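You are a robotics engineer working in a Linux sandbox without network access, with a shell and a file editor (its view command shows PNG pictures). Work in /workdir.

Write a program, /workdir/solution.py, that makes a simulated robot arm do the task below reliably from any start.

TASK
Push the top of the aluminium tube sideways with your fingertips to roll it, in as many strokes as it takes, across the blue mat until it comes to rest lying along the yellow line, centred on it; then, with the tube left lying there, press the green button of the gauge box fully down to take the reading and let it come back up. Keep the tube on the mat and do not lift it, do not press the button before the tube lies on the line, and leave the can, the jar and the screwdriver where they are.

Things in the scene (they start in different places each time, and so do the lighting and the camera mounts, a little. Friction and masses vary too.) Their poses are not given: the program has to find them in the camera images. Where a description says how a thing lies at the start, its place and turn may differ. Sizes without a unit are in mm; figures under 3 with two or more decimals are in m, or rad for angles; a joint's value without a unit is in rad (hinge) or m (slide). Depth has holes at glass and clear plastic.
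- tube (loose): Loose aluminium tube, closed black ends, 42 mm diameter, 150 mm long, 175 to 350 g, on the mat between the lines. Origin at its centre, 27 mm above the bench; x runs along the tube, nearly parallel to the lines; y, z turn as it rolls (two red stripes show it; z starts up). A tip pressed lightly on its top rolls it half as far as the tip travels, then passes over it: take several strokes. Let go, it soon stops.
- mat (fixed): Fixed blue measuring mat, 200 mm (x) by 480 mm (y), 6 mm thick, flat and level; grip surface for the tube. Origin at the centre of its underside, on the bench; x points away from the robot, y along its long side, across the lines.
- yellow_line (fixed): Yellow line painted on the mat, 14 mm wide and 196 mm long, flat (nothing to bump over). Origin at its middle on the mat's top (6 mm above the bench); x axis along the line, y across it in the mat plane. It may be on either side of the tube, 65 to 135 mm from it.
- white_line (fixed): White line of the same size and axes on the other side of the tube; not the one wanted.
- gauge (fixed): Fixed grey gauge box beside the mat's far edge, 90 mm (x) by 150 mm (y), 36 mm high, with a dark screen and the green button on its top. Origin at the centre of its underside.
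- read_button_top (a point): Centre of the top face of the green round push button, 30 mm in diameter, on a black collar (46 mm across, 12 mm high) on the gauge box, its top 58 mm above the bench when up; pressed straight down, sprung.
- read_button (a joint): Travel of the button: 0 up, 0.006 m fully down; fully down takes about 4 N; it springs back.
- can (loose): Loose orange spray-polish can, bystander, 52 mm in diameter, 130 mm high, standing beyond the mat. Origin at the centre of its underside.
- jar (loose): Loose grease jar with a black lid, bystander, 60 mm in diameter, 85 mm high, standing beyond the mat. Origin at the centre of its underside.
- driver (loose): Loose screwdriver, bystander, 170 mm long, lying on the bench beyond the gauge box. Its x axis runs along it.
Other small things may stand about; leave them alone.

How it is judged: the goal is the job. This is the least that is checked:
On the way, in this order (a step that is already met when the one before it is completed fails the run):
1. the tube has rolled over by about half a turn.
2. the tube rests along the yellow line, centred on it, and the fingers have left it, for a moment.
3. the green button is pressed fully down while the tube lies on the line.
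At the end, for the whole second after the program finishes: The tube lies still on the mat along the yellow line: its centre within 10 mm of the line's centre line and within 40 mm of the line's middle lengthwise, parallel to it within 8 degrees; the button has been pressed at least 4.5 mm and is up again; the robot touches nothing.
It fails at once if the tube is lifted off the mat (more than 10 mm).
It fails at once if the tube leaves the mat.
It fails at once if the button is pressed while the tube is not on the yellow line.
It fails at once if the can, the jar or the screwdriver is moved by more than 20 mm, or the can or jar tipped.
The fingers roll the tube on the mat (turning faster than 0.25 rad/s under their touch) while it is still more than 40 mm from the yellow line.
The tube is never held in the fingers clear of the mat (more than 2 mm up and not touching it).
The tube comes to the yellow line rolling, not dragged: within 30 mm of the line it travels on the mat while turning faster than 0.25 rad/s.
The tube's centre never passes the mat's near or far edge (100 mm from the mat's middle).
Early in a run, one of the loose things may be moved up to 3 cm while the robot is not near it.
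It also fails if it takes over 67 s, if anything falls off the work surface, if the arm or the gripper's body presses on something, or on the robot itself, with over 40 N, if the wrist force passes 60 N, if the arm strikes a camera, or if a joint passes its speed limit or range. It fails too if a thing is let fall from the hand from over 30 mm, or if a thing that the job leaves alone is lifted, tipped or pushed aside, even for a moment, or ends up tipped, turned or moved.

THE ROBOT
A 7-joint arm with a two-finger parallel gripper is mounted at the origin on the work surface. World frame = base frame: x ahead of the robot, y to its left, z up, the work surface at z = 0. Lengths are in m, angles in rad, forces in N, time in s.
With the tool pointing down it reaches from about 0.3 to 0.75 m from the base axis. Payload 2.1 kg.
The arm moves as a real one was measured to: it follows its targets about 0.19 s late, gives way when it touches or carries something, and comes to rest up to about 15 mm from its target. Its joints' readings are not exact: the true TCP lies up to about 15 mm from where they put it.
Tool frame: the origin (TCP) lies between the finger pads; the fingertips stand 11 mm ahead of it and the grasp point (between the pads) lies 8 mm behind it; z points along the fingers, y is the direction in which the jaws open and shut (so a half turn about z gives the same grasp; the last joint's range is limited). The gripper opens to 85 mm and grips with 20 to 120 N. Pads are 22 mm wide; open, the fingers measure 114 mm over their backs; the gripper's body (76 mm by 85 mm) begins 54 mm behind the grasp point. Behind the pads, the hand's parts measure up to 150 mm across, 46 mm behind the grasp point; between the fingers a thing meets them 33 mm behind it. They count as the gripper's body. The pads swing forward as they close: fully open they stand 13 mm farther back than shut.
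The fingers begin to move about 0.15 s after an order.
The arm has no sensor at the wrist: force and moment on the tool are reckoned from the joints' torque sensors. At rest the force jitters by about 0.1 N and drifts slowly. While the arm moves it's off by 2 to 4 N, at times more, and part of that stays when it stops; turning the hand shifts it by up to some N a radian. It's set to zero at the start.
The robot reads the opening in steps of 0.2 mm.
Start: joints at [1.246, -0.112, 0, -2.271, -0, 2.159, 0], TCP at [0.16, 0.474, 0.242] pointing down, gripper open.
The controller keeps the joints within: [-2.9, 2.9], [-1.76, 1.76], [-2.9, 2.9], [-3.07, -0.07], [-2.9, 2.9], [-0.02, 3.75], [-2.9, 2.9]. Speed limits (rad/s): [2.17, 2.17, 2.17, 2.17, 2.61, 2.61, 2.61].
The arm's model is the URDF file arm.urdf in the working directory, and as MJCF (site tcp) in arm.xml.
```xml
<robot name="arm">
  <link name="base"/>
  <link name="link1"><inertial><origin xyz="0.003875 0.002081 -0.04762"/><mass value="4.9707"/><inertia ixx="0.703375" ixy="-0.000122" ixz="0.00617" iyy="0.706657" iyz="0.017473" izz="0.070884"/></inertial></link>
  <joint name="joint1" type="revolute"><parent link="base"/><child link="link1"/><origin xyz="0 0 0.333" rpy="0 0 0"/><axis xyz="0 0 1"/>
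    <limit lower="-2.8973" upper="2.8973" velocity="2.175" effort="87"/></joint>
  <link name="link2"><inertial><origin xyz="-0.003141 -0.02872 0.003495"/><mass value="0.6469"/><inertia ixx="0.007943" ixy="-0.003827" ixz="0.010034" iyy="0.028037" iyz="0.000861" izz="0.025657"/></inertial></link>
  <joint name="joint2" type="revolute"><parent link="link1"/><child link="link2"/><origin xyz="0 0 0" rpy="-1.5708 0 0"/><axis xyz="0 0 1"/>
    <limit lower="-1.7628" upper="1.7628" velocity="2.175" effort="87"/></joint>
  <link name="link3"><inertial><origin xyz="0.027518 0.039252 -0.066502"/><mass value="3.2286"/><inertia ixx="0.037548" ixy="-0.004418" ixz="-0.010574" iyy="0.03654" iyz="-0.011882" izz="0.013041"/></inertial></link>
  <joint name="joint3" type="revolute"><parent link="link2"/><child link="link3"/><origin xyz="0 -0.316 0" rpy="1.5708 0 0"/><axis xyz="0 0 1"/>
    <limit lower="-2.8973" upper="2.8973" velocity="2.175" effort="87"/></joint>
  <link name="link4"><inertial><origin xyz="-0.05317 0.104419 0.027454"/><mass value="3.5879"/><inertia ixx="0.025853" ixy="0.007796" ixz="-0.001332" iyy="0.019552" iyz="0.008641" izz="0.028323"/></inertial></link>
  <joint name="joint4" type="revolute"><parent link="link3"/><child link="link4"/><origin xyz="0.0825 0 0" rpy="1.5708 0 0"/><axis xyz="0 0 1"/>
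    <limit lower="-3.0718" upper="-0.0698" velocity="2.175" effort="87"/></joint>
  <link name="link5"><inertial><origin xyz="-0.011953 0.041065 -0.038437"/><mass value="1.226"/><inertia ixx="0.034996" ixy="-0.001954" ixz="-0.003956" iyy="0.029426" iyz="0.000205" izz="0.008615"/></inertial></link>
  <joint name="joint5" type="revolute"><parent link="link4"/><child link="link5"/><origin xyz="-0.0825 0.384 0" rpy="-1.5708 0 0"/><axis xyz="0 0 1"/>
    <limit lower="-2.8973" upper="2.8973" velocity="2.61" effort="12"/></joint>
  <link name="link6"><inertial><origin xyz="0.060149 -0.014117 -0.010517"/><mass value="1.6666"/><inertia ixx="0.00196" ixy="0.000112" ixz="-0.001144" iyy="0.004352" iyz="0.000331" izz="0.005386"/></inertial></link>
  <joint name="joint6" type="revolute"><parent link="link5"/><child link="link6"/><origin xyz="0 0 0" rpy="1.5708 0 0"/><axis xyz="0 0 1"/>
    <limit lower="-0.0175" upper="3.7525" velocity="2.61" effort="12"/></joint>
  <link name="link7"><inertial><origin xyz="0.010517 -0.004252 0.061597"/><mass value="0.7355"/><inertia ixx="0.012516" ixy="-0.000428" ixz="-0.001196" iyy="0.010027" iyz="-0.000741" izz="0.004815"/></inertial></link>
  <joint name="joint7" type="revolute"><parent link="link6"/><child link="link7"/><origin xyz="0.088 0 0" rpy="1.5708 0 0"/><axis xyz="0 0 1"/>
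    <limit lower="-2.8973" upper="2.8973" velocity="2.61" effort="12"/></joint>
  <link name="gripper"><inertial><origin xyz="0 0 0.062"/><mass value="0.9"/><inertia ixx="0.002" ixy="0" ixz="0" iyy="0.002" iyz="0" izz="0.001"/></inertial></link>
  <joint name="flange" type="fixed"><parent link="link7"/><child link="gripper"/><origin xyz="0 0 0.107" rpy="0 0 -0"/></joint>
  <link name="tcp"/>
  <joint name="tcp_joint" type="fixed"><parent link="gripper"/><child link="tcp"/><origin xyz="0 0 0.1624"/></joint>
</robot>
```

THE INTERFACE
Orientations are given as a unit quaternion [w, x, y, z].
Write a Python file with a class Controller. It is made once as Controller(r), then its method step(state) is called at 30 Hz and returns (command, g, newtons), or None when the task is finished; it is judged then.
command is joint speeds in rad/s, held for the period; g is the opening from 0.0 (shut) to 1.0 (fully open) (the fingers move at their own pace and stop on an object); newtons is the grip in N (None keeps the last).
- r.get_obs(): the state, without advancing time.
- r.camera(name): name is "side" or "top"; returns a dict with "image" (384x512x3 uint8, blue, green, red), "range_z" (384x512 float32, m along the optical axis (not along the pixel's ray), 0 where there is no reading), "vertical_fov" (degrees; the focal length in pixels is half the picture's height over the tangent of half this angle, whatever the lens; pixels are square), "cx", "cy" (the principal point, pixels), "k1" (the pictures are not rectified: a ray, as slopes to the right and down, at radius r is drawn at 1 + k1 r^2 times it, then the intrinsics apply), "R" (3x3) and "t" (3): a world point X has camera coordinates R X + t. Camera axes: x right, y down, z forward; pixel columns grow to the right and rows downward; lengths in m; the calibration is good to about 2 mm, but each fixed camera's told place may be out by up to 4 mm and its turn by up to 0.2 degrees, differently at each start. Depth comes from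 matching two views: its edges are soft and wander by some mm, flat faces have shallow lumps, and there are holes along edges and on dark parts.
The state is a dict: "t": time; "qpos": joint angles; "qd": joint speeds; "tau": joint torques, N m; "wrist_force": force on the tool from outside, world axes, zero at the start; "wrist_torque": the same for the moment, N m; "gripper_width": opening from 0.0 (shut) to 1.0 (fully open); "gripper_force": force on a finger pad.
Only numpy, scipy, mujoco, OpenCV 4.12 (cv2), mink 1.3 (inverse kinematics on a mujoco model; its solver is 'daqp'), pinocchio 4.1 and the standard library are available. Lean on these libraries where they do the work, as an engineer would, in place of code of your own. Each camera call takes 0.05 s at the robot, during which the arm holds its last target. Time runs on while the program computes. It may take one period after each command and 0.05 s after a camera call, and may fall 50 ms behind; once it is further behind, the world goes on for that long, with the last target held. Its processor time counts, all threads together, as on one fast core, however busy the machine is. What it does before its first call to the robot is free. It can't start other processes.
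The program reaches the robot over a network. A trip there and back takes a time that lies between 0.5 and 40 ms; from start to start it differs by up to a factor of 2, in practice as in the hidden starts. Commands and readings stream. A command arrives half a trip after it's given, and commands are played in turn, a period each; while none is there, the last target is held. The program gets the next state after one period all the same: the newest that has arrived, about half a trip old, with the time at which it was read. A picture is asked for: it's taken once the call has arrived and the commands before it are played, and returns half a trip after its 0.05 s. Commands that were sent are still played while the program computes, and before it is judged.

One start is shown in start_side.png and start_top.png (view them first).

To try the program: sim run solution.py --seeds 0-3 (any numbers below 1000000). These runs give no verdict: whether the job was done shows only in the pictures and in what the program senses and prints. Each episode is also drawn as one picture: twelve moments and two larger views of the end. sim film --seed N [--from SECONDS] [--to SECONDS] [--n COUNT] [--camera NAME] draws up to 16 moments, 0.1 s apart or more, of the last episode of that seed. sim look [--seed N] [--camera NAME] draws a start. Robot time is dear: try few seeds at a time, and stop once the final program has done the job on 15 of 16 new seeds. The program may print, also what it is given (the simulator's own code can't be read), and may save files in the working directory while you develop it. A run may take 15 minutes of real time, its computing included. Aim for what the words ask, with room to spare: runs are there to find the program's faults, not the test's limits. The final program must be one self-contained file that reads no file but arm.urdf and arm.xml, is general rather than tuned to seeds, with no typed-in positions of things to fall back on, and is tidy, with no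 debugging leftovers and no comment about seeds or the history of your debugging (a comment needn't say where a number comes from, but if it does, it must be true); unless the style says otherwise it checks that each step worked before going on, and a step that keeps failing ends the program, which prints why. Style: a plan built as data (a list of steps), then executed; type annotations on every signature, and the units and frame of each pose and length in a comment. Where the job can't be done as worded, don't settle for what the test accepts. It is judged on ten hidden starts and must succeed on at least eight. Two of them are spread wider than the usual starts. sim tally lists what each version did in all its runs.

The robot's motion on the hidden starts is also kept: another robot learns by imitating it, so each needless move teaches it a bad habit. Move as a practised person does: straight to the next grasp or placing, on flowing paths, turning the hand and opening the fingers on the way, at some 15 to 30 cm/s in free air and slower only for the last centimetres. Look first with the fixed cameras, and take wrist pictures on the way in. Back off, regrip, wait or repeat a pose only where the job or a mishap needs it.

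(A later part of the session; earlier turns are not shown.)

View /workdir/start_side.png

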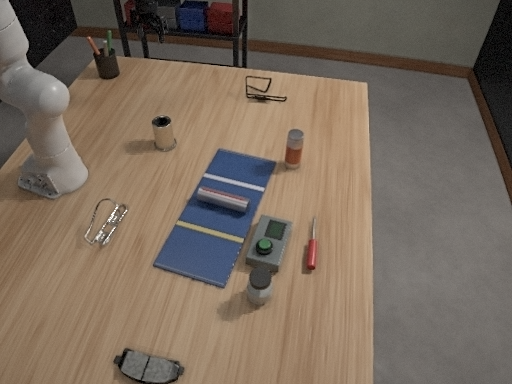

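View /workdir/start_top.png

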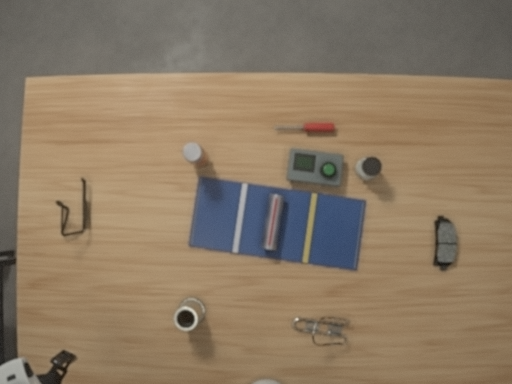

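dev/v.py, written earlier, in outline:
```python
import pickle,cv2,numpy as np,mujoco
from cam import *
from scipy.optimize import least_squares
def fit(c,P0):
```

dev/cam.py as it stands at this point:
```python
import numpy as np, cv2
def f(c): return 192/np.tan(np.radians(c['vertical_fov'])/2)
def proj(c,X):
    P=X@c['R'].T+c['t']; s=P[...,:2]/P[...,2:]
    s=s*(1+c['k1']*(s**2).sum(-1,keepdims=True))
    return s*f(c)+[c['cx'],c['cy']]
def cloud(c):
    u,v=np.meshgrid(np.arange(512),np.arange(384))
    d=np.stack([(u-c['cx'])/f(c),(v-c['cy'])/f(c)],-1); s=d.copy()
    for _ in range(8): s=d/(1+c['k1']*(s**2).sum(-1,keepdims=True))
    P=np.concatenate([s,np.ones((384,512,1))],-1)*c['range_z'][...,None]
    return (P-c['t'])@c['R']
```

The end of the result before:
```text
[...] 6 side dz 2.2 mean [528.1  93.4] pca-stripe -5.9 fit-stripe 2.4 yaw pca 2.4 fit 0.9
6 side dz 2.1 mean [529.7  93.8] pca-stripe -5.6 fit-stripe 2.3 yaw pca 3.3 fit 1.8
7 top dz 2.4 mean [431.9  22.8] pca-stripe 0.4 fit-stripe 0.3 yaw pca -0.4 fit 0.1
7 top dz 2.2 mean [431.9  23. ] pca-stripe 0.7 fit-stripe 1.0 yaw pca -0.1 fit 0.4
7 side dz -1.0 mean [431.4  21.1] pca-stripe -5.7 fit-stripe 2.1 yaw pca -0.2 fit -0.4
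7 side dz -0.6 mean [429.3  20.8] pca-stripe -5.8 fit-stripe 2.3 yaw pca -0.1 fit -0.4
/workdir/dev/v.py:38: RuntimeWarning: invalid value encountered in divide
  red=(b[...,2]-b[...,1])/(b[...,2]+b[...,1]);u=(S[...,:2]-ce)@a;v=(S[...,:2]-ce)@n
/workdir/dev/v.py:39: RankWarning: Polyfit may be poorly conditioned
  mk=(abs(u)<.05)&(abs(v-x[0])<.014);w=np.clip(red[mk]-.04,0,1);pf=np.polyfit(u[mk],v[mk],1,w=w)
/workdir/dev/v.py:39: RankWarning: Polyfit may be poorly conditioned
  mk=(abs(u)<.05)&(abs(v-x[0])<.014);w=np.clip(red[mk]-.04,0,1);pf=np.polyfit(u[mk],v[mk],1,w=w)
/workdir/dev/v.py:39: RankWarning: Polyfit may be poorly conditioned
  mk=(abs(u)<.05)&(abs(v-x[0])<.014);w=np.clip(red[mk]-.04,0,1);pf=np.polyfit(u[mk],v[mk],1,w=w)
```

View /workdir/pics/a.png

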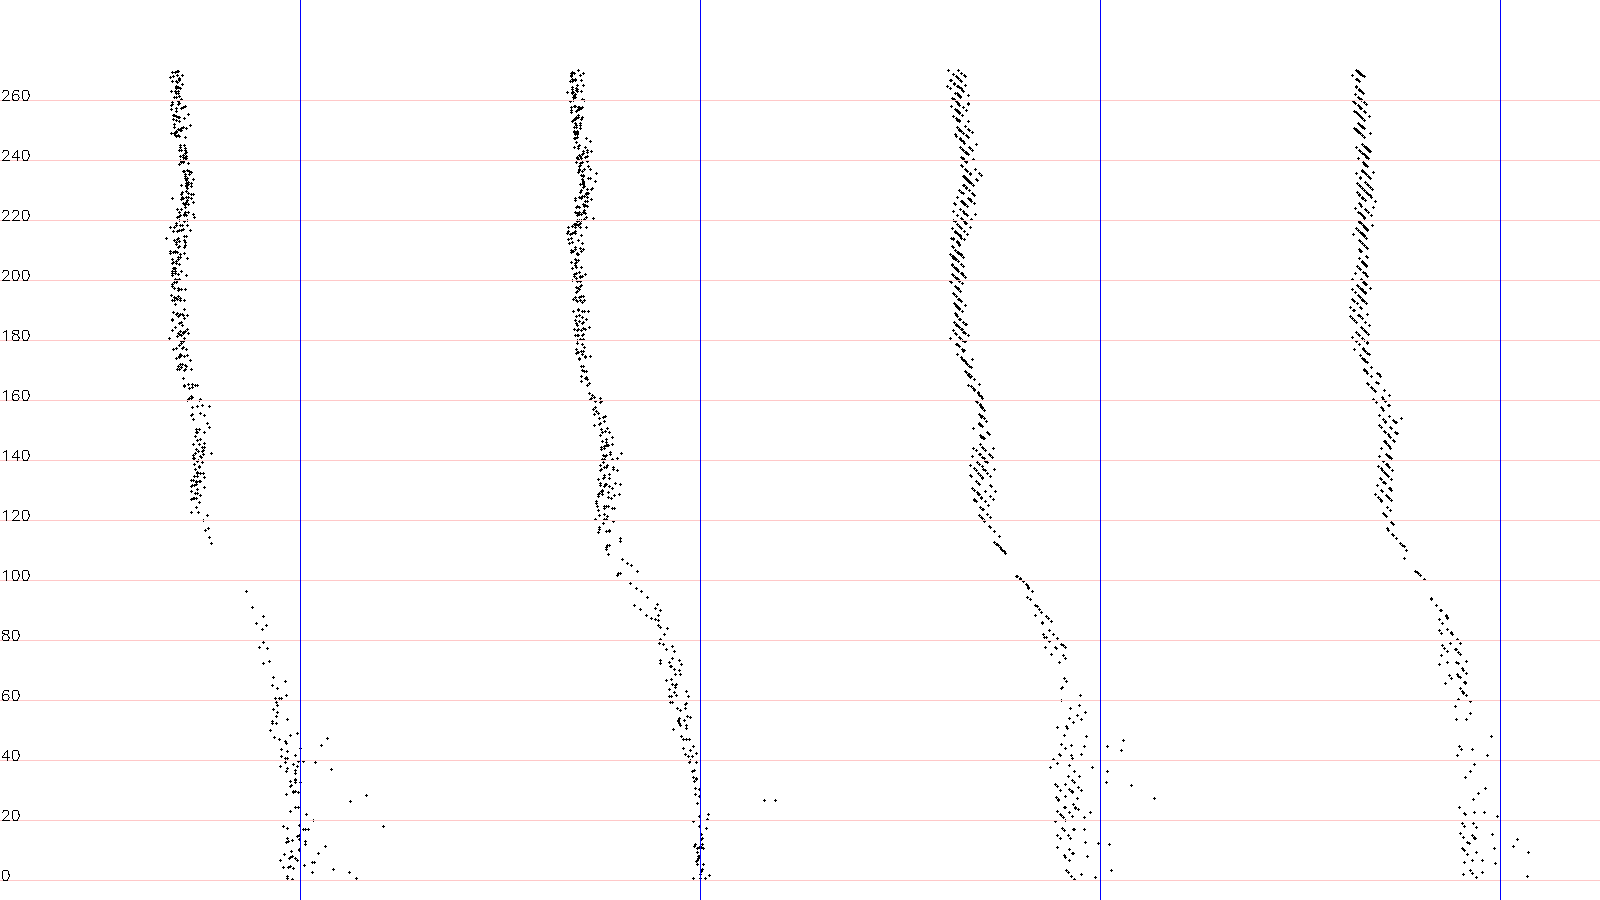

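```bash
cd /workdir; cat > solution.py <<'E'
"""Roll the tube onto the yellow line with the shut fingertips, then press the gauge's button.

The top camera lays out the scene once. The arm then hides the mat from it, so the line, the
tube, the button and the hand itself are all measured with the side camera, whose mounting error
thereby cancels. The hand's height is corrected by touching the tube.

Units are m, rad, N and s. Frames: "world" is the robot's base frame; "mat" has its origin at
the mat's middle, u along the lines (away from the robot) and v across them (to the left).
"""
from __future__ import annotations

from collections import deque
from dataclasses import dataclass
from typing import Any, Callable, Iterator

import cv2
import mink
import mujoco
import numpy as np
from scipy.interpolate import BPoly
from scipy.optimize import least_squares

Array = np.ndarray
Motion = Iterator[Array]  # joint speeds, rad/s, one set per control period

PERIOD = 1 / 30  # s
UP = np.array([0.0, 0.0, 1.0])  # world

# The things: sizes in m, heights in m above the bench (world z).
MAT_SIZE = np.array([0.200, 0.480])
MAT_TOP = 0.006
TUBE_RADIUS = 0.021
TUBE_LENGTH = 0.150
TUBE_AXIS = MAT_TOP + TUBE_RADIUS
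TUBE_TOP = TUBE_AXIS + TUBE_RADIUS
TUBE_SEEN_RADIUS = 0.019  # the depth camera's smoothing makes the tube look thinner
HALF_TURN = np.pi * TUBE_RADIUS  # the tube's travel in half a turn
BUTTON_RADIUS = 0.015
BUTTON_TOP = 0.058
BUTTON_TRAVEL = 0.006

# The hand: m, tool frame.
TIP_AHEAD = 0.011  # fingertips ahead of the TCP
WRIST_RADIUS = 0.043  # the round wrist housing, as the depth camera sees it
WRIST_SPAN = (0.175, 0.245)  # its stretch behind the TCP
HAND_ERROR = 0.020  # bound on the distance from the true tips to where the joints put them
GRIP = 40.0  # N

# The motion.
TRAVEL_SPEED = 0.30  # m/s, free air
HOP_SPEED = 0.15  # m/s, between strokes
STROKE_SPEED = 0.08  # m/s, tips on the tube
TOUCH_SPEED = 0.03  # m/s, feeling for contact
ACCELERATION = 0.7  # m/s^2
JOINT_SPEED = 1.6  # rad/s
FIRST_HOVER = 0.026  # m above the tube while the hand's height is still uncertain
HOVER = 0.012  # m above the thing to be touched
LIFT = 0.030  # m, pull of a hop's path upwards from its start
MAX_ROLL = 0.026  # m of tube travel per stroke that keeps the tube under the pads' ends
TOUCH_FORCE = 4.5  # N
STROKE_FORCE = 6.0  # N
FORCE_GAIN = 0.0015  # m/s of height per N of force error
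FORCE_TRIM = 0.003  # m, most that the force loop may change the height in a stroke
PRESS_FORCE = 10.0  # N: the button's 4 N plus the force reading's error, with room to spare

# What counts as lying on the line (mat frame).
ACROSS_TOLERANCE = 0.004  # m
ALONG_TOLERANCE = 0.040  # m
SKEW_TOLERANCE = np.radians(8.0)  # rad


class StepFailed(Exception):
    """An attempt at a step did not work; the message says why."""


# ---------------------------------------------------------------- perception


@dataclass(frozen=True)
class Mat:
    """The mat's pose: its middle (m, world xy) and the heading of u (rad about world z)."""

    middle: Array
    yaw: float

    @property
    def axes(self) -> Array:
        """Rows: the u and v directions in world xy."""
        c, s = np.cos(self.yaw), np.sin(self.yaw)
        return np.array([[c, s], [-s, c]])

    def from_world(self, points: Array) -> Array:
        """Points (m, world) as (u, v) (m, mat)."""
        return (points[..., :2] - self.middle) @ self.axes.T

    def to_world(self, u: float | Array, v: float | Array, z: float) -> Array:
        """Points (m, world) at (u, v) (m, mat) and height z (m, world)."""
        xy = np.stack([u, v], axis=-1) @ self.axes + self.middle
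        return np.concatenate([xy, np.full_like(xy[..., :1], z)], axis=-1)


@dataclass(frozen=True)
class Tube:
    """The tube's centre (m, mat) and the turn of its axis from u (rad)."""

    u: float
    v: float
    skew: float


class Camera:
    """A fixed camera and its latest picture, as colours and as points (m, world)."""

    def __init__(self, robot: Any, name: str) -> None:
        self.robot, self.name = robot, name
        shot = robot.camera(name)
        rows, columns = shot["range_z"].shape
        focal = rows / 2 / np.tan(np.radians(shot["vertical_fov"]) / 2)  # pixels
        self.matrix = np.array([[focal, 0, shot["cx"]], [0, focal, shot["cy"]], [0, 0, 1]])
        self.lens = np.array([shot["k1"], 0.0, 0.0, 0.0])
        self.rotation = np.asarray(shot["R"], float)  # world to camera
        self.origin = -self.rotation.T @ shot["t"]  # m, world
        slopes = cv2.initInverseRectificationMap(
            self.matrix, self.lens, np.eye(3), np.eye(3), (columns, rows), cv2.CV_32FC1)
        # Each pixel's ray in world axes, per m along the optical axis.
        self.rays = (np.dstack([*slopes, np.ones((rows, columns))]) @ self.rotation).astype("f4")
        self._keep(shot)

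    def _keep(self, shot: dict[str, Any]) -> None:
        self.image = shot["image"].astype("f4")
        depth = np.where(shot["range_z"] > 0, shot["range_z"], np.float32("nan"))
        self.points = self.rays * depth[..., None] + self.origin.astype("f4")  # NaN in holes

    def shoot(self) -> None:
        self._keep(self.robot.camera(self.name))

    def project(self, points: Array) -> Array:
        """The pixels (column, row) of points (m, world)."""
        pixels, _ = cv2.projectPoints(points.reshape(-1, 3), cv2.Rodrigues(self.rotation)[0],
                                      -self.rotation @ self.origin, self.matrix, self.lens)
        return pixels.reshape(*points.shape[:-1], 2).astype("f4")

    def colours(self, grid: Array) -> Array:
        """The picture's blue, green and red planes at a 2-D grid of points (m, world)."""
        return cv2.remap(self.image, self.project(grid), None, cv2.INTER_LINEAR).transpose(2, 0, 1)

    def window(self, centre: Array, radius: float) -> Array:
        """The block of points (m, world) seen within about radius (m) of centre (m, world)."""
        column, row = self.project(centre).astype(int)
        half = int(radius * self.matrix[0, 0] / (self.rotation[2] @ (centre - self.origin)))
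        return self.points[max(row - half, 0):row + half, max(column - half, 0):column + half]

    def level(self, mat: Mat) -> None:
        """Correct the camera's told height so that it sees the mat's top at the true height."""
        points = self.window(mat.to_world(0.0, 0.0, MAT_TOP), MAT_SIZE[1] / 2)
        inside = np.all(np.abs(mat.from_world(points)) < 0.4 * MAT_SIZE, axis=-1)
        heights = points[..., 2][inside & (points[..., 2] < TUBE_AXIS)]
        if heights.size < 500:
            raise StepFailed(f"the {self.name} camera does not see the mat")
        error = np.median(heights) - MAT_TOP
        self.origin[2] -= error
        self.points[..., 2] -= error


def find_mat(camera: Camera) -> Mat:
    """The rectangle round the largest blue patch on the bench."""
    blue, _, red = cv2.split(cv2.blur(camera.image, (3, 3)))
    mask = (blue > 1.08 * red) & (np.abs(camera.points[..., 2] - MAT_TOP) < 0.02)
    mask = cv2.morphologyEx(mask.astype("u1"), cv2.MORPH_OPEN, np.ones((3, 3)))
    bridged = cv2.morphologyEx(mask, cv2.MORPH_CLOSE, np.ones((31, 31)))  # over tube and lines
    count, labels, stats, _ = cv2.connectedComponentsWithStats(bridged)
    if count < 2:
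        raise StepFailed("no blue mat in sight")
    rays = camera.rays[(labels == 1 + np.argmax(stats[1:, cv2.CC_STAT_AREA])) & (mask > 0)]
    outline = camera.origin[:2] + rays[:, :2] * (MAT_TOP - camera.origin[2]) / rays[:, 2:]
    middle, size, degrees = cv2.minAreaRect(outline.astype("f4"))
    if np.any(np.abs(np.sort(size) - MAT_SIZE) > 0.04):
        raise StepFailed("the blue patch is not the size of the mat")
    yaw = np.radians(degrees) + (np.pi / 2 if size[0] > size[1] else 0.0)
    return Mat(np.array(middle), (yaw + np.pi / 2) % np.pi - np.pi / 2)


def find_line(camera: Camera, mat: Mat, near: float, reach: float) -> float:
    """v of the yellow line's centre, sought within reach of v = near (all m, mat)."""
    across = np.arange(near - reach, near + reach, 0.001)
    grid = mat.to_world(*np.meshgrid(np.linspace(-0.08, 0.08, 33), across), MAT_TOP)
    blue, green, red = camera.colours(grid)
    yellow = np.median(np.minimum(red, green) - blue, axis=1)
    peak = np.argmax(yellow)
    if yellow[peak] < 10:
        raise StepFailed(f"the {camera.name} camera does not see the yellow line")
    weight = np.clip(yellow - yellow[peak] / 3, 0, None) * (np.abs(across - across[peak]) < 0.016)
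    return float(np.average(across, weights=weight))


def find_button(camera: Camera, mat: Mat, near: Array | None = None) -> Array:
    """The centre of the button's top (m, world), sought about near (m, world) if that is given."""
    if near is None:
        blue, green, red = cv2.split(camera.image)
        raised = np.abs(camera.points[..., 2] - BUTTON_TOP) < 0.014
        u, v = np.moveaxis(mat.from_world(camera.points), -1, 0)
        beside_mat = (np.abs(u - MAT_SIZE[0]) < MAT_SIZE[0] / 2) & (np.abs(v) < MAT_SIZE[1] / 2)
        score = (green - np.maximum(red, blue)) * (raised & beside_mat)
        best = np.argmax(cv2.blur(score, (7, 7)) * raised)
        near = camera.points.reshape(-1, 3)[best]
    pitch = 0.002  # m between the grid's points
    steps = pitch * np.arange(-18, 19)
    u, v = mat.from_world(near)
    grid = mat.to_world(*np.meshgrid(u + steps, v + steps), BUTTON_TOP)
    blue, green, red = camera.colours(grid)
    tint = green - np.maximum(red, blue)
    width = int(2 * BUTTON_RADIUS / pitch)
    disc = cv2.getStructuringElement(cv2.MORPH_ELLIPSE, (width, width)).astype("f4")
    match = cv2.filter2D(tint, -1, disc / disc.sum(), borderType=cv2.BORDER_CONSTANT)
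    if not match.max() > 15:
        raise StepFailed(f"the {camera.name} camera does not see the green button")
    weight = np.clip(match - 0.9 * match.max(), 0, None)
    return np.average(grid.reshape(-1, 3), axis=0, weights=weight.ravel())


def find_tube(camera: Camera, mat: Mat) -> Tube:
    """Fit a lying cylinder to what rises from the mat, leaving out the hand and its fringe."""
    points = camera.window(mat.to_world(0.0, 0.0, TUBE_AXIS), MAT_SIZE[1] / 2)
    hand = cv2.dilate((points[..., 2] > TUBE_TOP + 0.010).astype("u1"), np.ones((7, 7)))
    points = points[(points[..., 2] > TUBE_AXIS + 0.003) & (hand == 0)]
    flat = mat.from_world(points)
    points = np.column_stack([flat, points[:, 2]])[np.all(np.abs(flat) < MAT_SIZE / 2, axis=1)]
    counts, edges = np.histogram(points[:, 1], bins=96, range=(-MAT_SIZE[1] / 2, MAT_SIZE[1] / 2))
    densest = edges[np.argmax(np.convolve(counts, np.ones(7), "same"))]
    u, v, z = points[np.abs(points[:, 1] - densest) < 0.035].T
    if len(u) < 150:
        raise StepFailed("no tube in sight on the mat")
    low, high = np.percentile(u, [2, 98])
    if high - low < 0.6 * TUBE_LENGTH:
        raise StepFailed("too little of the tube is in sight")
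    middle = (low + high) / 2
    barrel = np.abs(u - middle) < (high - low) / 2 - 0.008
    u, v, z = u[barrel] - middle, v[barrel], z[barrel]

    def misfit(pose: Array) -> Array:
        return np.hypot(v - pose[0] - pose[1] * u, z - TUBE_AXIS) - TUBE_SEEN_RADIUS

    fit = least_squares(misfit, [np.median(v), 0.0], loss="soft_l1", f_scale=0.002, max_nfev=15)
    return Tube(float(middle), float(fit.x[0]), float(np.arctan(fit.x[1])))


def find_hand_shift(camera: Camera, tcp: Array, tool: Array) -> Array | None:
    """The wrist's level shift (m, world xy) from where the joints put it; None if it is unseen.

    tcp (m, world) and tool (the tool's axes as columns, world) come from the joint readings.
    """
    middle = tcp - np.mean(WRIST_SPAN) * tool[:, 2]
    points = camera.window(middle, 0.09).reshape(-1, 3) - middle
    along = points @ tool[:, 2]
    radial = (points - np.outer(along, tool[:, 2]))[np.abs(along) < np.ptp(WRIST_SPAN) / 2, :2]
    radial = radial[np.linalg.norm(radial, axis=1) < WRIST_RADIUS + HAND_ERROR + 0.005]
    facing = (camera.origin - middle)[:2] / np.linalg.norm((camera.origin - middle)[:2])
    shift = np.zeros(2)

    def misfit(centre: Array, face: Array) -> Array:
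        return np.linalg.norm(face - centre, axis=1) - WRIST_RADIUS

    for _ in range(2):
        spokes = radial - shift
        face = radial[spokes @ facing > 0.6 * np.linalg.norm(spokes, axis=1)]
        if len(face) < 100:
            return None
        shift = least_squares(misfit, shift, args=(face,), loss="soft_l1", f_scale=0.002,
                              max_nfev=15).x
    return shift if np.linalg.norm(shift) < HAND_ERROR + 0.005 else None


# ---------------------------------------------------------------- motion


class Arm:
    """Steers the fingertips, pointing down. Positions are those of the true tips (m, world)."""

    def __init__(self) -> None:
        model = mujoco.MjModel.from_xml_path("arm.xml")
        self.sensed = mink.Configuration(model)
        self.target = mink.Configuration(model)
        self.tool_task = mink.FrameTask("tcp", "site", position_cost=1.0, orientation_cost=0.5)
        self.elbow_task = mink.PostureTask(model, cost=0.1 * np.eye(model.nv)[2])  # joint 3 only
        self.elbow_task.set_target(np.zeros(model.nq))
        speeds = {model.joint(i).name: JOINT_SPEED for i in range(model.njnt)}
        self.limits = [mink.ConfigurationLimit(model), mink.VelocityLimit(model, speeds)]
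        self.error = np.zeros(3)  # true tips less where the joints put them (m, world)
        self.aim = np.zeros(3)  # the tips' target (m, world)
        self.yaw = 0.0  # target heading of the tool's x axis (rad, world)
        self.speed = 0.0  # the target's speed along its path (m/s)
        self.forces: deque[float] = deque(maxlen=12)  # latest upward forces on the tool (N)
        self.free_force = 0.0  # their reading with the tips in free air (N)

    def sense(self, state: dict[str, Any]) -> None:
        self.sensed.update(state["qpos"])
        if not self.forces:
            self.target.update(state["qpos"])
            tool = self.tool_pose()[1]
            self.aim, self.yaw = self.tip, np.arctan2(tool[1, 0], tool[0, 0])
        self.forces.append(float(state["wrist_force"][2]))

    def tool_pose(self) -> tuple[Array, Array]:
        """The TCP (m, world) and the tool's axes (columns, world) by the joint readings."""
        pose = self.sensed.get_transform_frame_to_world("tcp", "site")
        return pose.translation(), pose.rotation().as_matrix()

    @property
    def tip(self) -> Array:
        """Where the tips are now (m, world)."""
        tcp, tool = self.tool_pose()
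        return tcp + TIP_AHEAD * tool[:, 2] + self.error

    @property
    def load(self) -> float:
        """How hard the tips press down (N)."""
        return self.forces[-1] - self.free_force

    def correct(self, change: Array) -> None:
        """Learn that the tips are really change (m, world) away; the arm itself does not move."""
        self.error = self.error + change
        self.aim = self.aim + change

    def steer(self, aim: Array) -> Array:
        """Joint speeds (rad/s) that take the tips' target to aim (m, world) in one period."""
        self.aim = aim
        down = mink.SO3.from_rpy_radians(np.pi, 0.0, self.yaw)
        tcp = aim - self.error + TIP_AHEAD * UP
        self.tool_task.set_target(mink.SE3.from_rotation_and_translation(down, tcp))
        speeds = mink.solve_ik(self.target, [self.tool_task, self.elbow_task], PERIOD, "daqp",
                               damping=1e-6, limits=self.limits)
        self.target.integrate_inplace(speeds, PERIOD)
        return speeds

    def path(self, via: list[Array], speed: float, end_speed: float) -> Iterator[tuple[Array, float]]:
        """Time a Bezier curve from the present target, with control points via (m, world).

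        Yields each period's point (m, world) and the share of the way done. Speeds are in m/s.
        """
        curve = BPoly(np.array([self.aim, *via])[:, None], [0, 1])(np.linspace(0, 1, 200))
        lengths = np.r_[0, np.cumsum(np.linalg.norm(np.diff(curve, axis=0), axis=1))]
        done, total = 0.0, max(lengths[-1], 1e-6)
        while done < total:
            braking = np.sqrt(end_speed ** 2 + 2 * ACCELERATION * (total - done))
            self.speed = min(speed, self.speed + ACCELERATION * PERIOD, braking)
            done = min(done + self.speed * PERIOD, total)
            yield np.array([np.interp(done, lengths, axis) for axis in curve.T]), done / total
        self.speed = end_speed

    def glide(self, via: list[Array], speed: float, end_speed: float = 0.0,
              yaw: float | None = None) -> Motion:
        """Follow a path through free air (see path), turning to yaw (rad, world) on the way."""
        start = self.yaw
        for point, share in self.path(via, speed, end_speed):
            if yaw is not None:
                self.yaw = start + share * (yaw - start)
            yield self.steer(point)

    def hop(self, goal: Array, speed: float) -> Motion:
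        """Arc up, over and down to goal (m, world), arriving ready to feel for contact."""
        apex = max(self.aim[2], goal[2] - HOVER) + LIFT  # m, world z
        yield from self.glide([np.r_[self.aim[:2], apex], np.r_[goal[:2], apex], goal],
                              speed, TOUCH_SPEED)

    def touch(self, spot: Array, depth: float, force: float) -> Motion:
        """Come down on spot (m, world) until the load is force (N), at most depth (m) below it."""
        self.free_force = float(np.median(self.forces))
        floor = spot[2] - depth - 0.02  # the target leads the tips by lag, friction and load
        while self.load < force or self.tip[2] > spot[2] + depth:
            if self.tip[2] < spot[2] - depth or self.aim[2] < floor:
                raise StepFailed("the fingertips met nothing where contact was expected")
            if self.load > 2 * PRESS_FORCE:
                raise StepFailed("the fingertips met something too high up")
            sideways = 0.3 * (spot - self.aim)[:2]
            yield self.steer(self.aim + np.r_[sideways, -TOUCH_SPEED * PERIOD])
        self.speed = 0.0

    def drag(self, goal: Array) -> Motion:
        """Carry the tips level to goal (m, world xy), keeping a light load on them."""
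        trim = 0.0  # m, world z
        for point, _ in self.path([np.r_[goal, self.aim[2]]], STROKE_SPEED, 0.0):
            trim += FORCE_GAIN * (self.load - STROKE_FORCE) * PERIOD
            trim = float(np.clip(trim, -FORCE_TRIM, FORCE_TRIM))
            yield self.steer(point + trim * UP)

    def hold(self, seconds: float) -> Motion:
        self.speed = 0.0
        for _ in range(round(seconds / PERIOD)):
            yield self.steer(self.aim)


# ---------------------------------------------------------------- the job


@dataclass(frozen=True)
class Step:
    """One step of the plan: act, then check, which raises StepFailed if it has not worked."""

    name: str
    act: Callable[[], Motion]
    check: Callable[[], None]
    attempts: int
    resume: str | None = None  # the step to go back to after a failure, if not this one


class Controller:
    """Builds the plan and executes it, one control period at a time."""

    top: Camera
    side: Camera
    mat: Mat
    line: float  # v of the yellow line (m, mat)
    button: Array  # centre of its top (m, world)
    tube: Tube  # as last seen

    def __init__(self, r: Any) -> None:
        self.robot = r
        self.arm = Arm()
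        self.hand_looks = 0  # pictures in which the hand has been measured
        self.start: float | None = None  # v of the tube at the first touch (m, mat)
        self.rolled = 0.0  # the farthest it has been from there (m)
        self.skews: deque[float] = deque(maxlen=5)  # its latest measured skews (rad)
        self.pressed_to = np.inf  # the tips' height at the bottom of the press (m, world z)
        self.plan = [
            Step("survey the bench", self.survey, self.check_layout, 3),
            Step("reach over the tube", self.reach_tube, self.check_hand_seen, 3),
            Step("roll the tube", self.roll, self.check_tube_on_line, 3),
            Step("reach over the button", self.reach_button, self.check_tube_on_line, 3,
                 resume="roll the tube"),
            Step("press the button", self.press, self.check_pressed, 2,
                 resume="reach over the button"),
            Step("let the button up", self.withdraw, self.check_finished, 2),
        ]
        self.motion = self.execute()

    def step(self, state: dict[str, Any]) -> tuple[Array, float, float] | None:
        self.arm.sense(state)
        speeds = next(self.motion, None)
        return None if speeds is None else (speeds, 0.0, GRIP)

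    def execute(self) -> Motion:
        """Run the plan; a step that keeps failing ends it with the hand lifted clear."""
        names = [step.name for step in self.plan]
        failures = dict.fromkeys(names, 0)
        index = 0
        while index < len(self.plan):
            step = self.plan[index]
            try:
                yield from step.act()
                step.check()
                index += 1
            except StepFailed as why:
                failures[step.name] += 1
                if failures[step.name] == step.attempts:
                    print(f"Gave up: could not {step.name}: {why}.")
                    yield from self.arm.glide([self.arm.aim + LIFT * UP], HOP_SPEED)
                    yield from self.arm.hold(0.3)
                    return
                print(f"Trying again to {step.name}: {why}.")
                index = names.index(step.resume or step.name)
        print(f"Done: reading taken with the tube {1000 * abs(self.tube.v - self.line):.1f} mm"
              " from the centre of the yellow line.")

    # Looking and planning strokes.

    def look(self) -> None:
        """Measure the hand and the tube in one picture from the side."""
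        self.side.shoot()
        self.arm.sense(self.robot.get_obs())
        shift = find_hand_shift(self.side, *self.arm.tool_pose())
        if shift is not None:
            self.hand_looks += 1
            gain = max(1 / self.hand_looks, 0.4)
            self.arm.correct(np.r_[gain * (shift - self.arm.error[:2]), 0.0])
        self.tube = find_tube(self.side, self.mat)
        self.skews.append(self.tube.skew)
        if self.start is not None:
            self.rolled = max(self.rolled, abs(self.tube.v - self.start))

    def next_roll(self, v: float) -> float:
        """The next stroke's signed share (m) of the way left from v (m, mat); 0 on arrival.

        A tube that starts less than half a turn from the line is first rolled that far.
        """
        start = v if self.start is None else self.start
        goal = self.line
        if max(self.rolled, abs(v - start)) < HALF_TURN - ACROSS_TOLERANCE:
            goal = start + np.copysign(max(abs(goal - start), HALF_TURN), goal - start)
        elif abs(goal - v) <= ACROSS_TOLERANCE:
            return 0.0
        return (goal - v) / np.ceil(abs(goal - v) / MAX_ROLL)

    def landing(self, v: float) -> Array:
        """Where the tips start (m, world) so that the stroke is centred on a tube at v (m, mat)."""
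        return self.mat.to_world(self.tube.u, v - self.next_roll(v) / 2, TUBE_TOP)

    # Actions.

    def survey(self) -> Motion:
        yield from self.arm.hold(PERIOD)
        self.top, self.side = Camera(self.robot, "top"), Camera(self.robot, "side")
        self.mat = find_mat(self.top)
        self.top.level(self.mat)
        self.side.level(self.mat)
        line = find_line(self.top, self.mat, 0.0, MAT_SIZE[1] / 2 - 0.015)
        self.line = find_line(self.side, self.mat, line, 0.03)
        self.button = find_button(self.side, self.mat, find_button(self.top, self.mat))
        self.tube = find_tube(self.side, self.mat)

    def reach_tube(self) -> Motion:
        """Sweep in above the clutter and curve down, with the jaws along the tube."""
        goal = self.landing(self.tube.v) + FIRST_HOVER * UP
        above = np.r_[goal[:2], self.arm.aim[2]]
        yield from self.arm.glide([(self.arm.aim + 3 * above) / 4, above, goal], TRAVEL_SPEED,
                                  TOUCH_SPEED, yaw=self.mat.yaw + np.pi / 2)
        self.look()

    def roll(self) -> Motion:
        """Stroke the tube until it has arrived; each stroke must bring it nearer."""
        if self.arm.aim[2] < TUBE_TOP + HOVER / 2:
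            yield from self.arm.hop(self.landing(self.tube.v) + HOVER * UP, HOP_SPEED)
            self.look()
        for _ in range(12):
            before, travel = self.tube.v, self.next_roll(self.tube.v)
            if travel == 0.0:
                return
            yield from self.stroke(travel)
            if (self.tube.v - before) / travel < 0.25:
                raise StepFailed("the tube did not follow the stroke")
        raise StepFailed("the tube has not arrived after a dozen strokes")

    def stroke(self, travel: float) -> Motion:
        """Roll the tube by travel (m along v, signed), lift off for what comes next and look."""
        arm, spot = self.arm, self.landing(self.tube.v)
        if np.linalg.norm((spot - arm.aim)[:2]) > 0.02:
            yield from arm.hop(np.r_[spot[:2], arm.aim[2]], HOP_SPEED)
        first = self.start is None
        yield from arm.touch(spot, HAND_ERROR if first else 0.008, TOUCH_FORCE)
        if first:
            self.start = self.tube.v
        arm.correct((TUBE_TOP - arm.tip[2]) * UP * (1.0 if first else 0.5))
        skew = np.median(self.skews)
        forward = np.array([-np.sin(skew), np.cos(skew)]) @ self.mat.axes  # world xy
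        slack = ((arm.tip - arm.aim)[:2] @ forward) * forward  # m, world xy
        yield from arm.drag(arm.aim[:2] + slack + 2 * travel * forward)
        yield from arm.hold(0.15)  # the lagging arm finishes the stroke and stops the tube
        expected = self.tube.v + travel
        if self.next_roll(expected) == 0.0:
            yield from arm.glide([arm.aim + 1.5 * LIFT * UP], HOP_SPEED, HOP_SPEED)
        else:
            yield from arm.hop(self.landing(expected) + HOVER * UP, HOP_SPEED)
        self.look()

    def reach_button(self) -> Motion:
        yield from self.arm.hop(self.button + 1.5 * HOVER * UP, TRAVEL_SPEED)
        self.look()

    def press(self) -> Motion:
        yield from self.arm.touch(self.button - BUTTON_TRAVEL * UP, 0.008, PRESS_FORCE)
        yield from self.arm.hold(0.2)
        self.pressed_to = self.arm.tip[2]

    def withdraw(self) -> Motion:
        yield from self.arm.glide([np.r_[self.arm.aim[:2], BUTTON_TOP + 0.06]], HOP_SPEED)
        yield from self.arm.hold(0.25)
        self.look()

    # Checks.

    def check_layout(self) -> None:
        if abs(self.tube.v - self.line) > MAT_SIZE[1] / 2:
            raise StepFailed("the tube and the yellow line were found implausibly far apart")

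    def check_hand_seen(self) -> None:
        if self.hand_looks == 0:
            raise StepFailed("the side camera does not see the wrist")

    def check_tube_on_line(self) -> None:
        if abs(self.tube.v - self.line) > 1.5 * ACROSS_TOLERANCE:
            raise StepFailed(f"the tube is {1000 * abs(self.tube.v - self.line):.0f} mm off the line")
        if abs(self.tube.u) > ALONG_TOLERANCE:
            raise StepFailed("the tube lies too near one end of the line")
        if abs(np.median(self.skews)) > SKEW_TOLERANCE:
            raise StepFailed("the tube lies askew")

    def check_pressed(self) -> None:
        if self.arm.load < 0.6 * PRESS_FORCE or self.pressed_to > BUTTON_TOP - BUTTON_TRAVEL / 3:
            raise StepFailed("the button did not go fully down")

    def check_finished(self) -> None:
        if self.arm.tip[2] < BUTTON_TOP + HOVER:
            raise StepFailed("the fingertips have not left the button")
        if np.linalg.norm(find_button(self.side, self.mat, self.button) - self.button) > 0.004:
            raise StepFailed("the button has not come back up")
        self.check_tube_on_line()
E
cat > dev/off.py <<'E'
import sys,pickle,time,numpy as np,glob
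sys.path.insert(0,'.')
from solution import *
import cam
np.set_printoptions(precision=1,suppress=True,linewidth=200)
class R:
    def __init__(s,c): s.c=c
    def camera(s,n): return s.c[n]
def stripe(c,mat,t):
    us=np.linspace(-.045,.045,19);vs=np.arange(-.016,.0161,.001)
    U,V=np.meshgrid(us,vs);b,g,r=c.colours(mat.to_world(U+t.u,V+t.v+U*t.skew,TUBE_TOP))
    w=np.clip((r-g)/(r+g)-.03,0,1)+1e-9;p=np.polyfit(U.ravel(),V.ravel(),1,w=w.ravel());return t.v+p[1],t.skew+p[0]
if __name__=='__main__':
  for f in sorted(glob.glob('dev/grab_*.pkl')):
    d=pickle.load(open(f,'rb'))
    for cs in d['cams']:
        C=Controller(R(cs));C.arm.sense(d['st']);t0=time.process_time();list(C.survey());t1=time.process_time()
        tt=find_tube(C.top,C.mat);lt=find_line(C.top,C.mat,C.line,.03);st=stripe(C.top,C.mat,tt);ss=stripe(C.side,C.mat,C.tube)
        print(f'{t1-t0:.2f}s yaw {np.degrees(C.mat.yaw):.1f} dist side {1e3*(C.line-C.tube.v):.1f} stripe side {1e3*(C.line-ss[0]):.1f} top {1e3*(lt-st[0]):.1f} u {C.tube.u*1e3:.0f} {tt.u*1e3:.0f} skew',np.degrees([C.tube.skew,ss[1],st[1]]),'btn',C.mat.from_world(C.button)*1e3,(C.mat.from_world(C.button)-C.mat.from_world(find_button(C.top,C.mat)))*1e3,f'dline {1e3*(C.line-lt):.1f}')
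  print(np.abs(cam.cloud(cs['side'])-Camera(R(cs),'side').points)[100:300,100:400][cs['side']['range_z'][100:300,100:400]>0].max())
E
python3 dev/off.py
```

```text
0.18s yaw -11.2 dist side -90.4 stripe side -89.1 top -87.8 u -14 -12 skew [4.  5.1 3. ] btn [155.1 -76.8] [-1.4 -6.7] dline -2.7
0.15s yaw -11.2 dist side -89.4 stripe side -89.2 top -87.8 u -13 -11 skew [3.8 4.9 3. ] btn [154.9 -76.5] [-1.4 -6.5] dline -2.4
0.15s yaw 1.5 dist side -121.6 stripe side -122.0 top -120.8 u 3 3 skew [-1.5 -1.2 -1. ] btn [157.9   0. ] [ 1.9 -3.2] dline 0.6
0.16s yaw 1.7 dist side -120.9 stripe side -122.1 top -120.9 u 3 2 skew [-1.1 -1.4 -1.2] btn [157.6  -0.2] [ 1.8 -3. ] dline 1.0
0.15s yaw 10.4 dist side -111.0 stripe side -112.5 top -111.9 u 9 7 skew [-3.2 -2.1 -2. ] btn [ 161.8 -104.5] [  2.2 -15.6] dline -11.0
0.17s yaw 10.3 dist side -112.1 stripe side -112.4 top -111.9 u 11 7 skew [-4.2 -2.1 -1.8] btn [ 162.3 -104.2] [  2.2 -15.7] dline -11.2
0.18s yaw -9.8 dist side -112.2 stripe side -113.5 top -112.5 u 8 6 skew [3.7 3.1 3.4] btn [166.4 -94.6] [ 2.7 -2.3] dline 0.0
0.18s yaw -9.8 dist side -113.0 stripe side -113.5 top -112.5 u 8 7 skew [3.9 3.1 3.4] btn [166.5 -94.6] [ 2.8 -2.2] dline 0.0
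0.18s yaw -9.3 dist side -90.5 stripe side -90.5 top -89.3 u 5 3 skew [2.6 3.6 2.4] btn [158.8 -54.3] [-1.3 -0.6] dline 2.8
0.17s yaw -9.4 dist side -90.6 stripe side -90.3 top -89.3 u 3 3 skew [1.6 3.6 2.5] btn [159.  -54.4] [-1.1 -0.7] dline 2.5
0.17s yaw -5.1 dist side 84.2 stripe side 82.5 top 85.5 u 13 12 skew [-1.3 -0.1 -0.6] btn [162.  -9.] [ 2.  -6.4] dline -3.7
0.17s yaw -5.1 dist side 84.1 stripe side 82.2 top 85.3 u 14 11 skew [ 0.   0.1 -0.9] btn [162.   -8.6] [ 2.1 -5.9] dline -3.4
0.17s yaw -2.6 dist side 95.6 stripe side 95.7 top 94.3 u 15 10 skew [-2.5 -3.8 -2.8] btn [161.   24.9] [ 4.7 -2.2] dline 2.3
0.17s yaw -2.6 dist side 95.1 stripe side 95.7 top 94.3 u 17 9 skew [-1.9 -3.8 -2.8] btn [161.2  24.7] [ 4.9 -2.5] dline 1.9
0.18s yaw -6.3 dist side -102.2 stripe side -102.1 top -101.0 u -5 -3 skew [3.6 3.8 4. ] btn [158.8 -11.9] [0.  0.3] dline 3.3
0.17s yaw -6.3 dist side -101.9 stripe side -102.0 top -101.0 u -7 -3 skew [2.9 3.8 4. ] btn [158.8 -12.1] [0.  0.2] dline 3.2
2.8924290629284144e-07
```

```bash
cd /workdir; python3 - <<'E'
s=open('solution.py').read()
s=s.replace("""    grid = mat.to_world(*np.meshgrid(u + steps, v + steps), BUTTON_TOP)
""","""    sink = 0.004  # m: the cap's green side is seen too, so the patch is centred below its top
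    grid = mat.to_world(*np.meshgrid(u + steps, v + steps), BUTTON_TOP - sink)
""").replace("weights=weight.ravel())\n","weights=weight.ravel()) + sink * UP\n")
open('solution.py','w').write(s)
E
cat > dev/tail.py <<'E'

import pickle,time
np.set_printoptions(precision=1,suppress=True,linewidth=200)
Base=Controller
class Controller(Base):
    def __init__(s,r):
        super().__init__(r); s.log=[]; s.pics=[]; s.motion=s.all(); s.t=0
    def survey(s):
        yield from super().survey()
        s.lt=find_line(s.top,s.mat,s.line,.03); s.key=int(abs(s.line-s.tube.v)*1e6)
        print(f'key {s.key} mat',s.mat.middle*1e3,f'{np.degrees(s.mat.yaw):.0f} tube u {s.tube.u*1e3:.0f} d {(s.tube.v-s.line)*1e3:.1f} skew {np.degrees(s.tube.skew):.1f}')
    def look(s):
        t0=time.process_time(); super().look(); t1=time.process_time(); a=s.arm
        sh=find_hand_shift(s.side,*a.tool_pose())
        s.pics.append((s.side.image.astype('u1'),s.side.project(np.array([a.tip,s.mat.to_world(s.tube.u,s.tube.v,TUBE_AXIS)]))))
        print(f' t {s.t:.1f} look d {(s.tube.v-s.line)*1e3:.1f} u {s.tube.u*1e3:.0f} skew {np.degrees(s.tube.skew):.1f} shift',None if sh is None else sh*1e3,'err',a.error*1e3,f'tipz {a.tip[2]*1e3:.0f} next {s.next_roll(s.tube.v)*1e3:.1f} cpu {t1-t0:.3f}')
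    def press(s):
        yield from super().press()
        print(f' pressed z {s.pressed_to*1e3:.1f} load {s.arm.load:.1f} xy',(s.arm.tip-s.button)[:2]*1e3)
        s.side.shoot(); s.pics.append((s.side.image.astype('u1'),s.side.project(np.array([s.arm.tip,s.button]))))
    def all(s):
        yield from s.execute()
        try: print(f' end t {s.t:.1f} button moved',(find_button(s.side,s.mat,s.button)-s.button)*1e3)
        except StepFailed as e: print(e)
        yield from s.arm.glide([s.arm.aim+.2*UP,np.array([.3,.38,.3])],.5); yield from s.arm.hold(.2)
        s.top.shoot(); t=find_tube(s.top,s.mat)
        print(f' TOP d {(t.v-s.lt)*1e3:.1f} u {t.u*1e3:.0f} skew {np.degrees(t.skew):.1f}')
        g=s.mat.to_world(*np.meshgrid(np.arange(.2,-.12,-.001),s.lt+np.arange(.12,-.12,-.001),indexing='ij'),.02)
        pickle.dump((s.log,s.pics,s.top.colours(g).transpose(1,2,0).astype('u1')),open(f'dev/run_{s.key}.pkl','wb'))
    def step(s,st):
        s.t=st['t']; o=super().step(st); a=s.arm
        if hasattr(s,'tube'): s.log.append(np.r_[s.t,(s.mat.from_world(a.aim)-[0,s.line])*1e3,a.aim[2]*1e3,(s.mat.from_world(a.tip)-[0,s.line])*1e3,a.tip[2]*1e3,a.load,st['wrist_force']])
        return o
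E
cat > dev/go.sh <<'E'
cat solution.py dev/tail.py > dev/dbg.py; sim run dev/dbg.py --seeds $1
E
sh dev/go.sh 0-1
```

```text
seed 0: ran (17.71 s)
  peaks (forces smoothed over 0.04 s; joint_speed as a share of its limit): {'wrist_N': 12.43, 'joint_speed': 0.49}
  printed:
    key 89917 mat [463.8 -33.3] -11 tube u -16 d 89.9 skew 2.7
     t 2.7 look d 89.7 u -16 skew 2.9 shift [-7.1 -3. ] err [-7.1 -3.   0. ] tipz 85 next -22.4 cpu 0.033
     t 5.0 look d 65.4 u -7 skew 2.3 shift [-1.1 -5.3] err [-4.1 -4.1 -3.3] tipz 60 next -21.8 cpu 0.027
     t 7.0 look d 41.6 u -2 skew 2.6 shift [-1.5 -3.4] err [-3.1 -3.9 -2.9] tipz 60 next -20.8 cpu 0.031
     t 9.0 look d 17.2 u 3 skew 0.7 shift [-0.6 -2.7] err [-2.1 -3.4 -2.5] tipz 59 next -17.2 cpu 0.025
     t 10.7 look d 0.1 u 8 skew 1.6 shift [-2.3 -0.4] err [-2.2 -2.2 -2.9] tipz 59 next 0.0 cpu 0.030
     t 11.5 look d 0.7 u 6 skew 0.9 shift [-9.5  1.3] err [-5.1 -0.8 -2.9] tipz 95 next 0.0 cpu 0.029
     pressed z 55.6 load 11.9 xy [-7.1 -0.6]
     t 14.1 look d 0.4 u 8 skew 2.3 shift [0.2 2.2] err [-3.   0.4 -2.9] tipz 115 next 0.0 cpu 0.027
    Done: reading taken with the tube 0.4 mm from the centre of the yellow line.
     end t 14.1 button moved [0.1 0.  0. ]
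     TOP d 1.3 u 10 skew 2.7
seed 1: ran (21.9 s)
  peaks (forces smoothed over 0.04 s; joint_speed as a share of its limit): {'wrist_N': 13.92, 'joint_speed': 0.46}
  printed:
    key 111233 mat [487.9 -34.2] 10 tube u 8 d 111.2 skew -4.1
     t 2.8 look d 111.1 u 11 skew -4.5 shift [ 0.7 -3.6] err [ 0.7 -3.6  0. ] tipz 87 next -22.2 cpu 0.031
     t 5.1 look d 88.5 u 9 skew -2.7 shift [-0.  -8.9] err [ 0.3 -6.3 -4.2] tipz 59 next -22.1 cpu 0.027
     t 7.1 look d 68.1 u 9 skew -1.6 shift [-2.6 -7.6] err [-0.8 -6.8 -4. ] tipz 59 next -22.7 cpu 0.027
     t 9.1 look d 46.2 u 9 skew -3.3 shift [-0.8 -7.7] err [-0.8 -7.2 -3.7] tipz 59 next -23.1 cpu 0.029
     t 11.2 look d 21.1 u 9 skew -2.3 shift [-0.6 -7.6] err [-0.8 -7.3 -2.6] tipz 59 next -21.1 cpu 0.031
     t 13.0 look d -1.1 u 4 skew -3.0 shift [-1.7 -1. ] err [-1.1 -4.8 -1.9] tipz 58 next 0.0 cpu 0.024
     t 13.9 look d -1.0 u 6 skew -3.7 shift [-4.5 -3. ] err [-2.5 -4.1 -1.9] tipz 92 next 0.0 cpu 0.030
     pressed z 57.3 load 10.1 xy [-5.2  1.8]
    Trying again to press the button: the button did not go fully down.
     t 15.9 look d -1.4 u 5 skew -3.1 shift [ 1.5 -1.9] err [-0.9 -3.2 -1.9] tipz 72 next 0.0 cpu 0.046
     pressed z 57.2 load 12.2 xy [-1.   1.4]
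    Gave up: could not press the button: the button did not go fully down.
     end t 18.3 button moved [ 0.7 -7.   0. ]
     TOP d 0.1 u 4 skew -3.0
seed 0 drawn, picture: /workdir/pics/film_12_0.png
seed 1 drawn, picture: /workdir/pics/film_12_1.png
2 run
```

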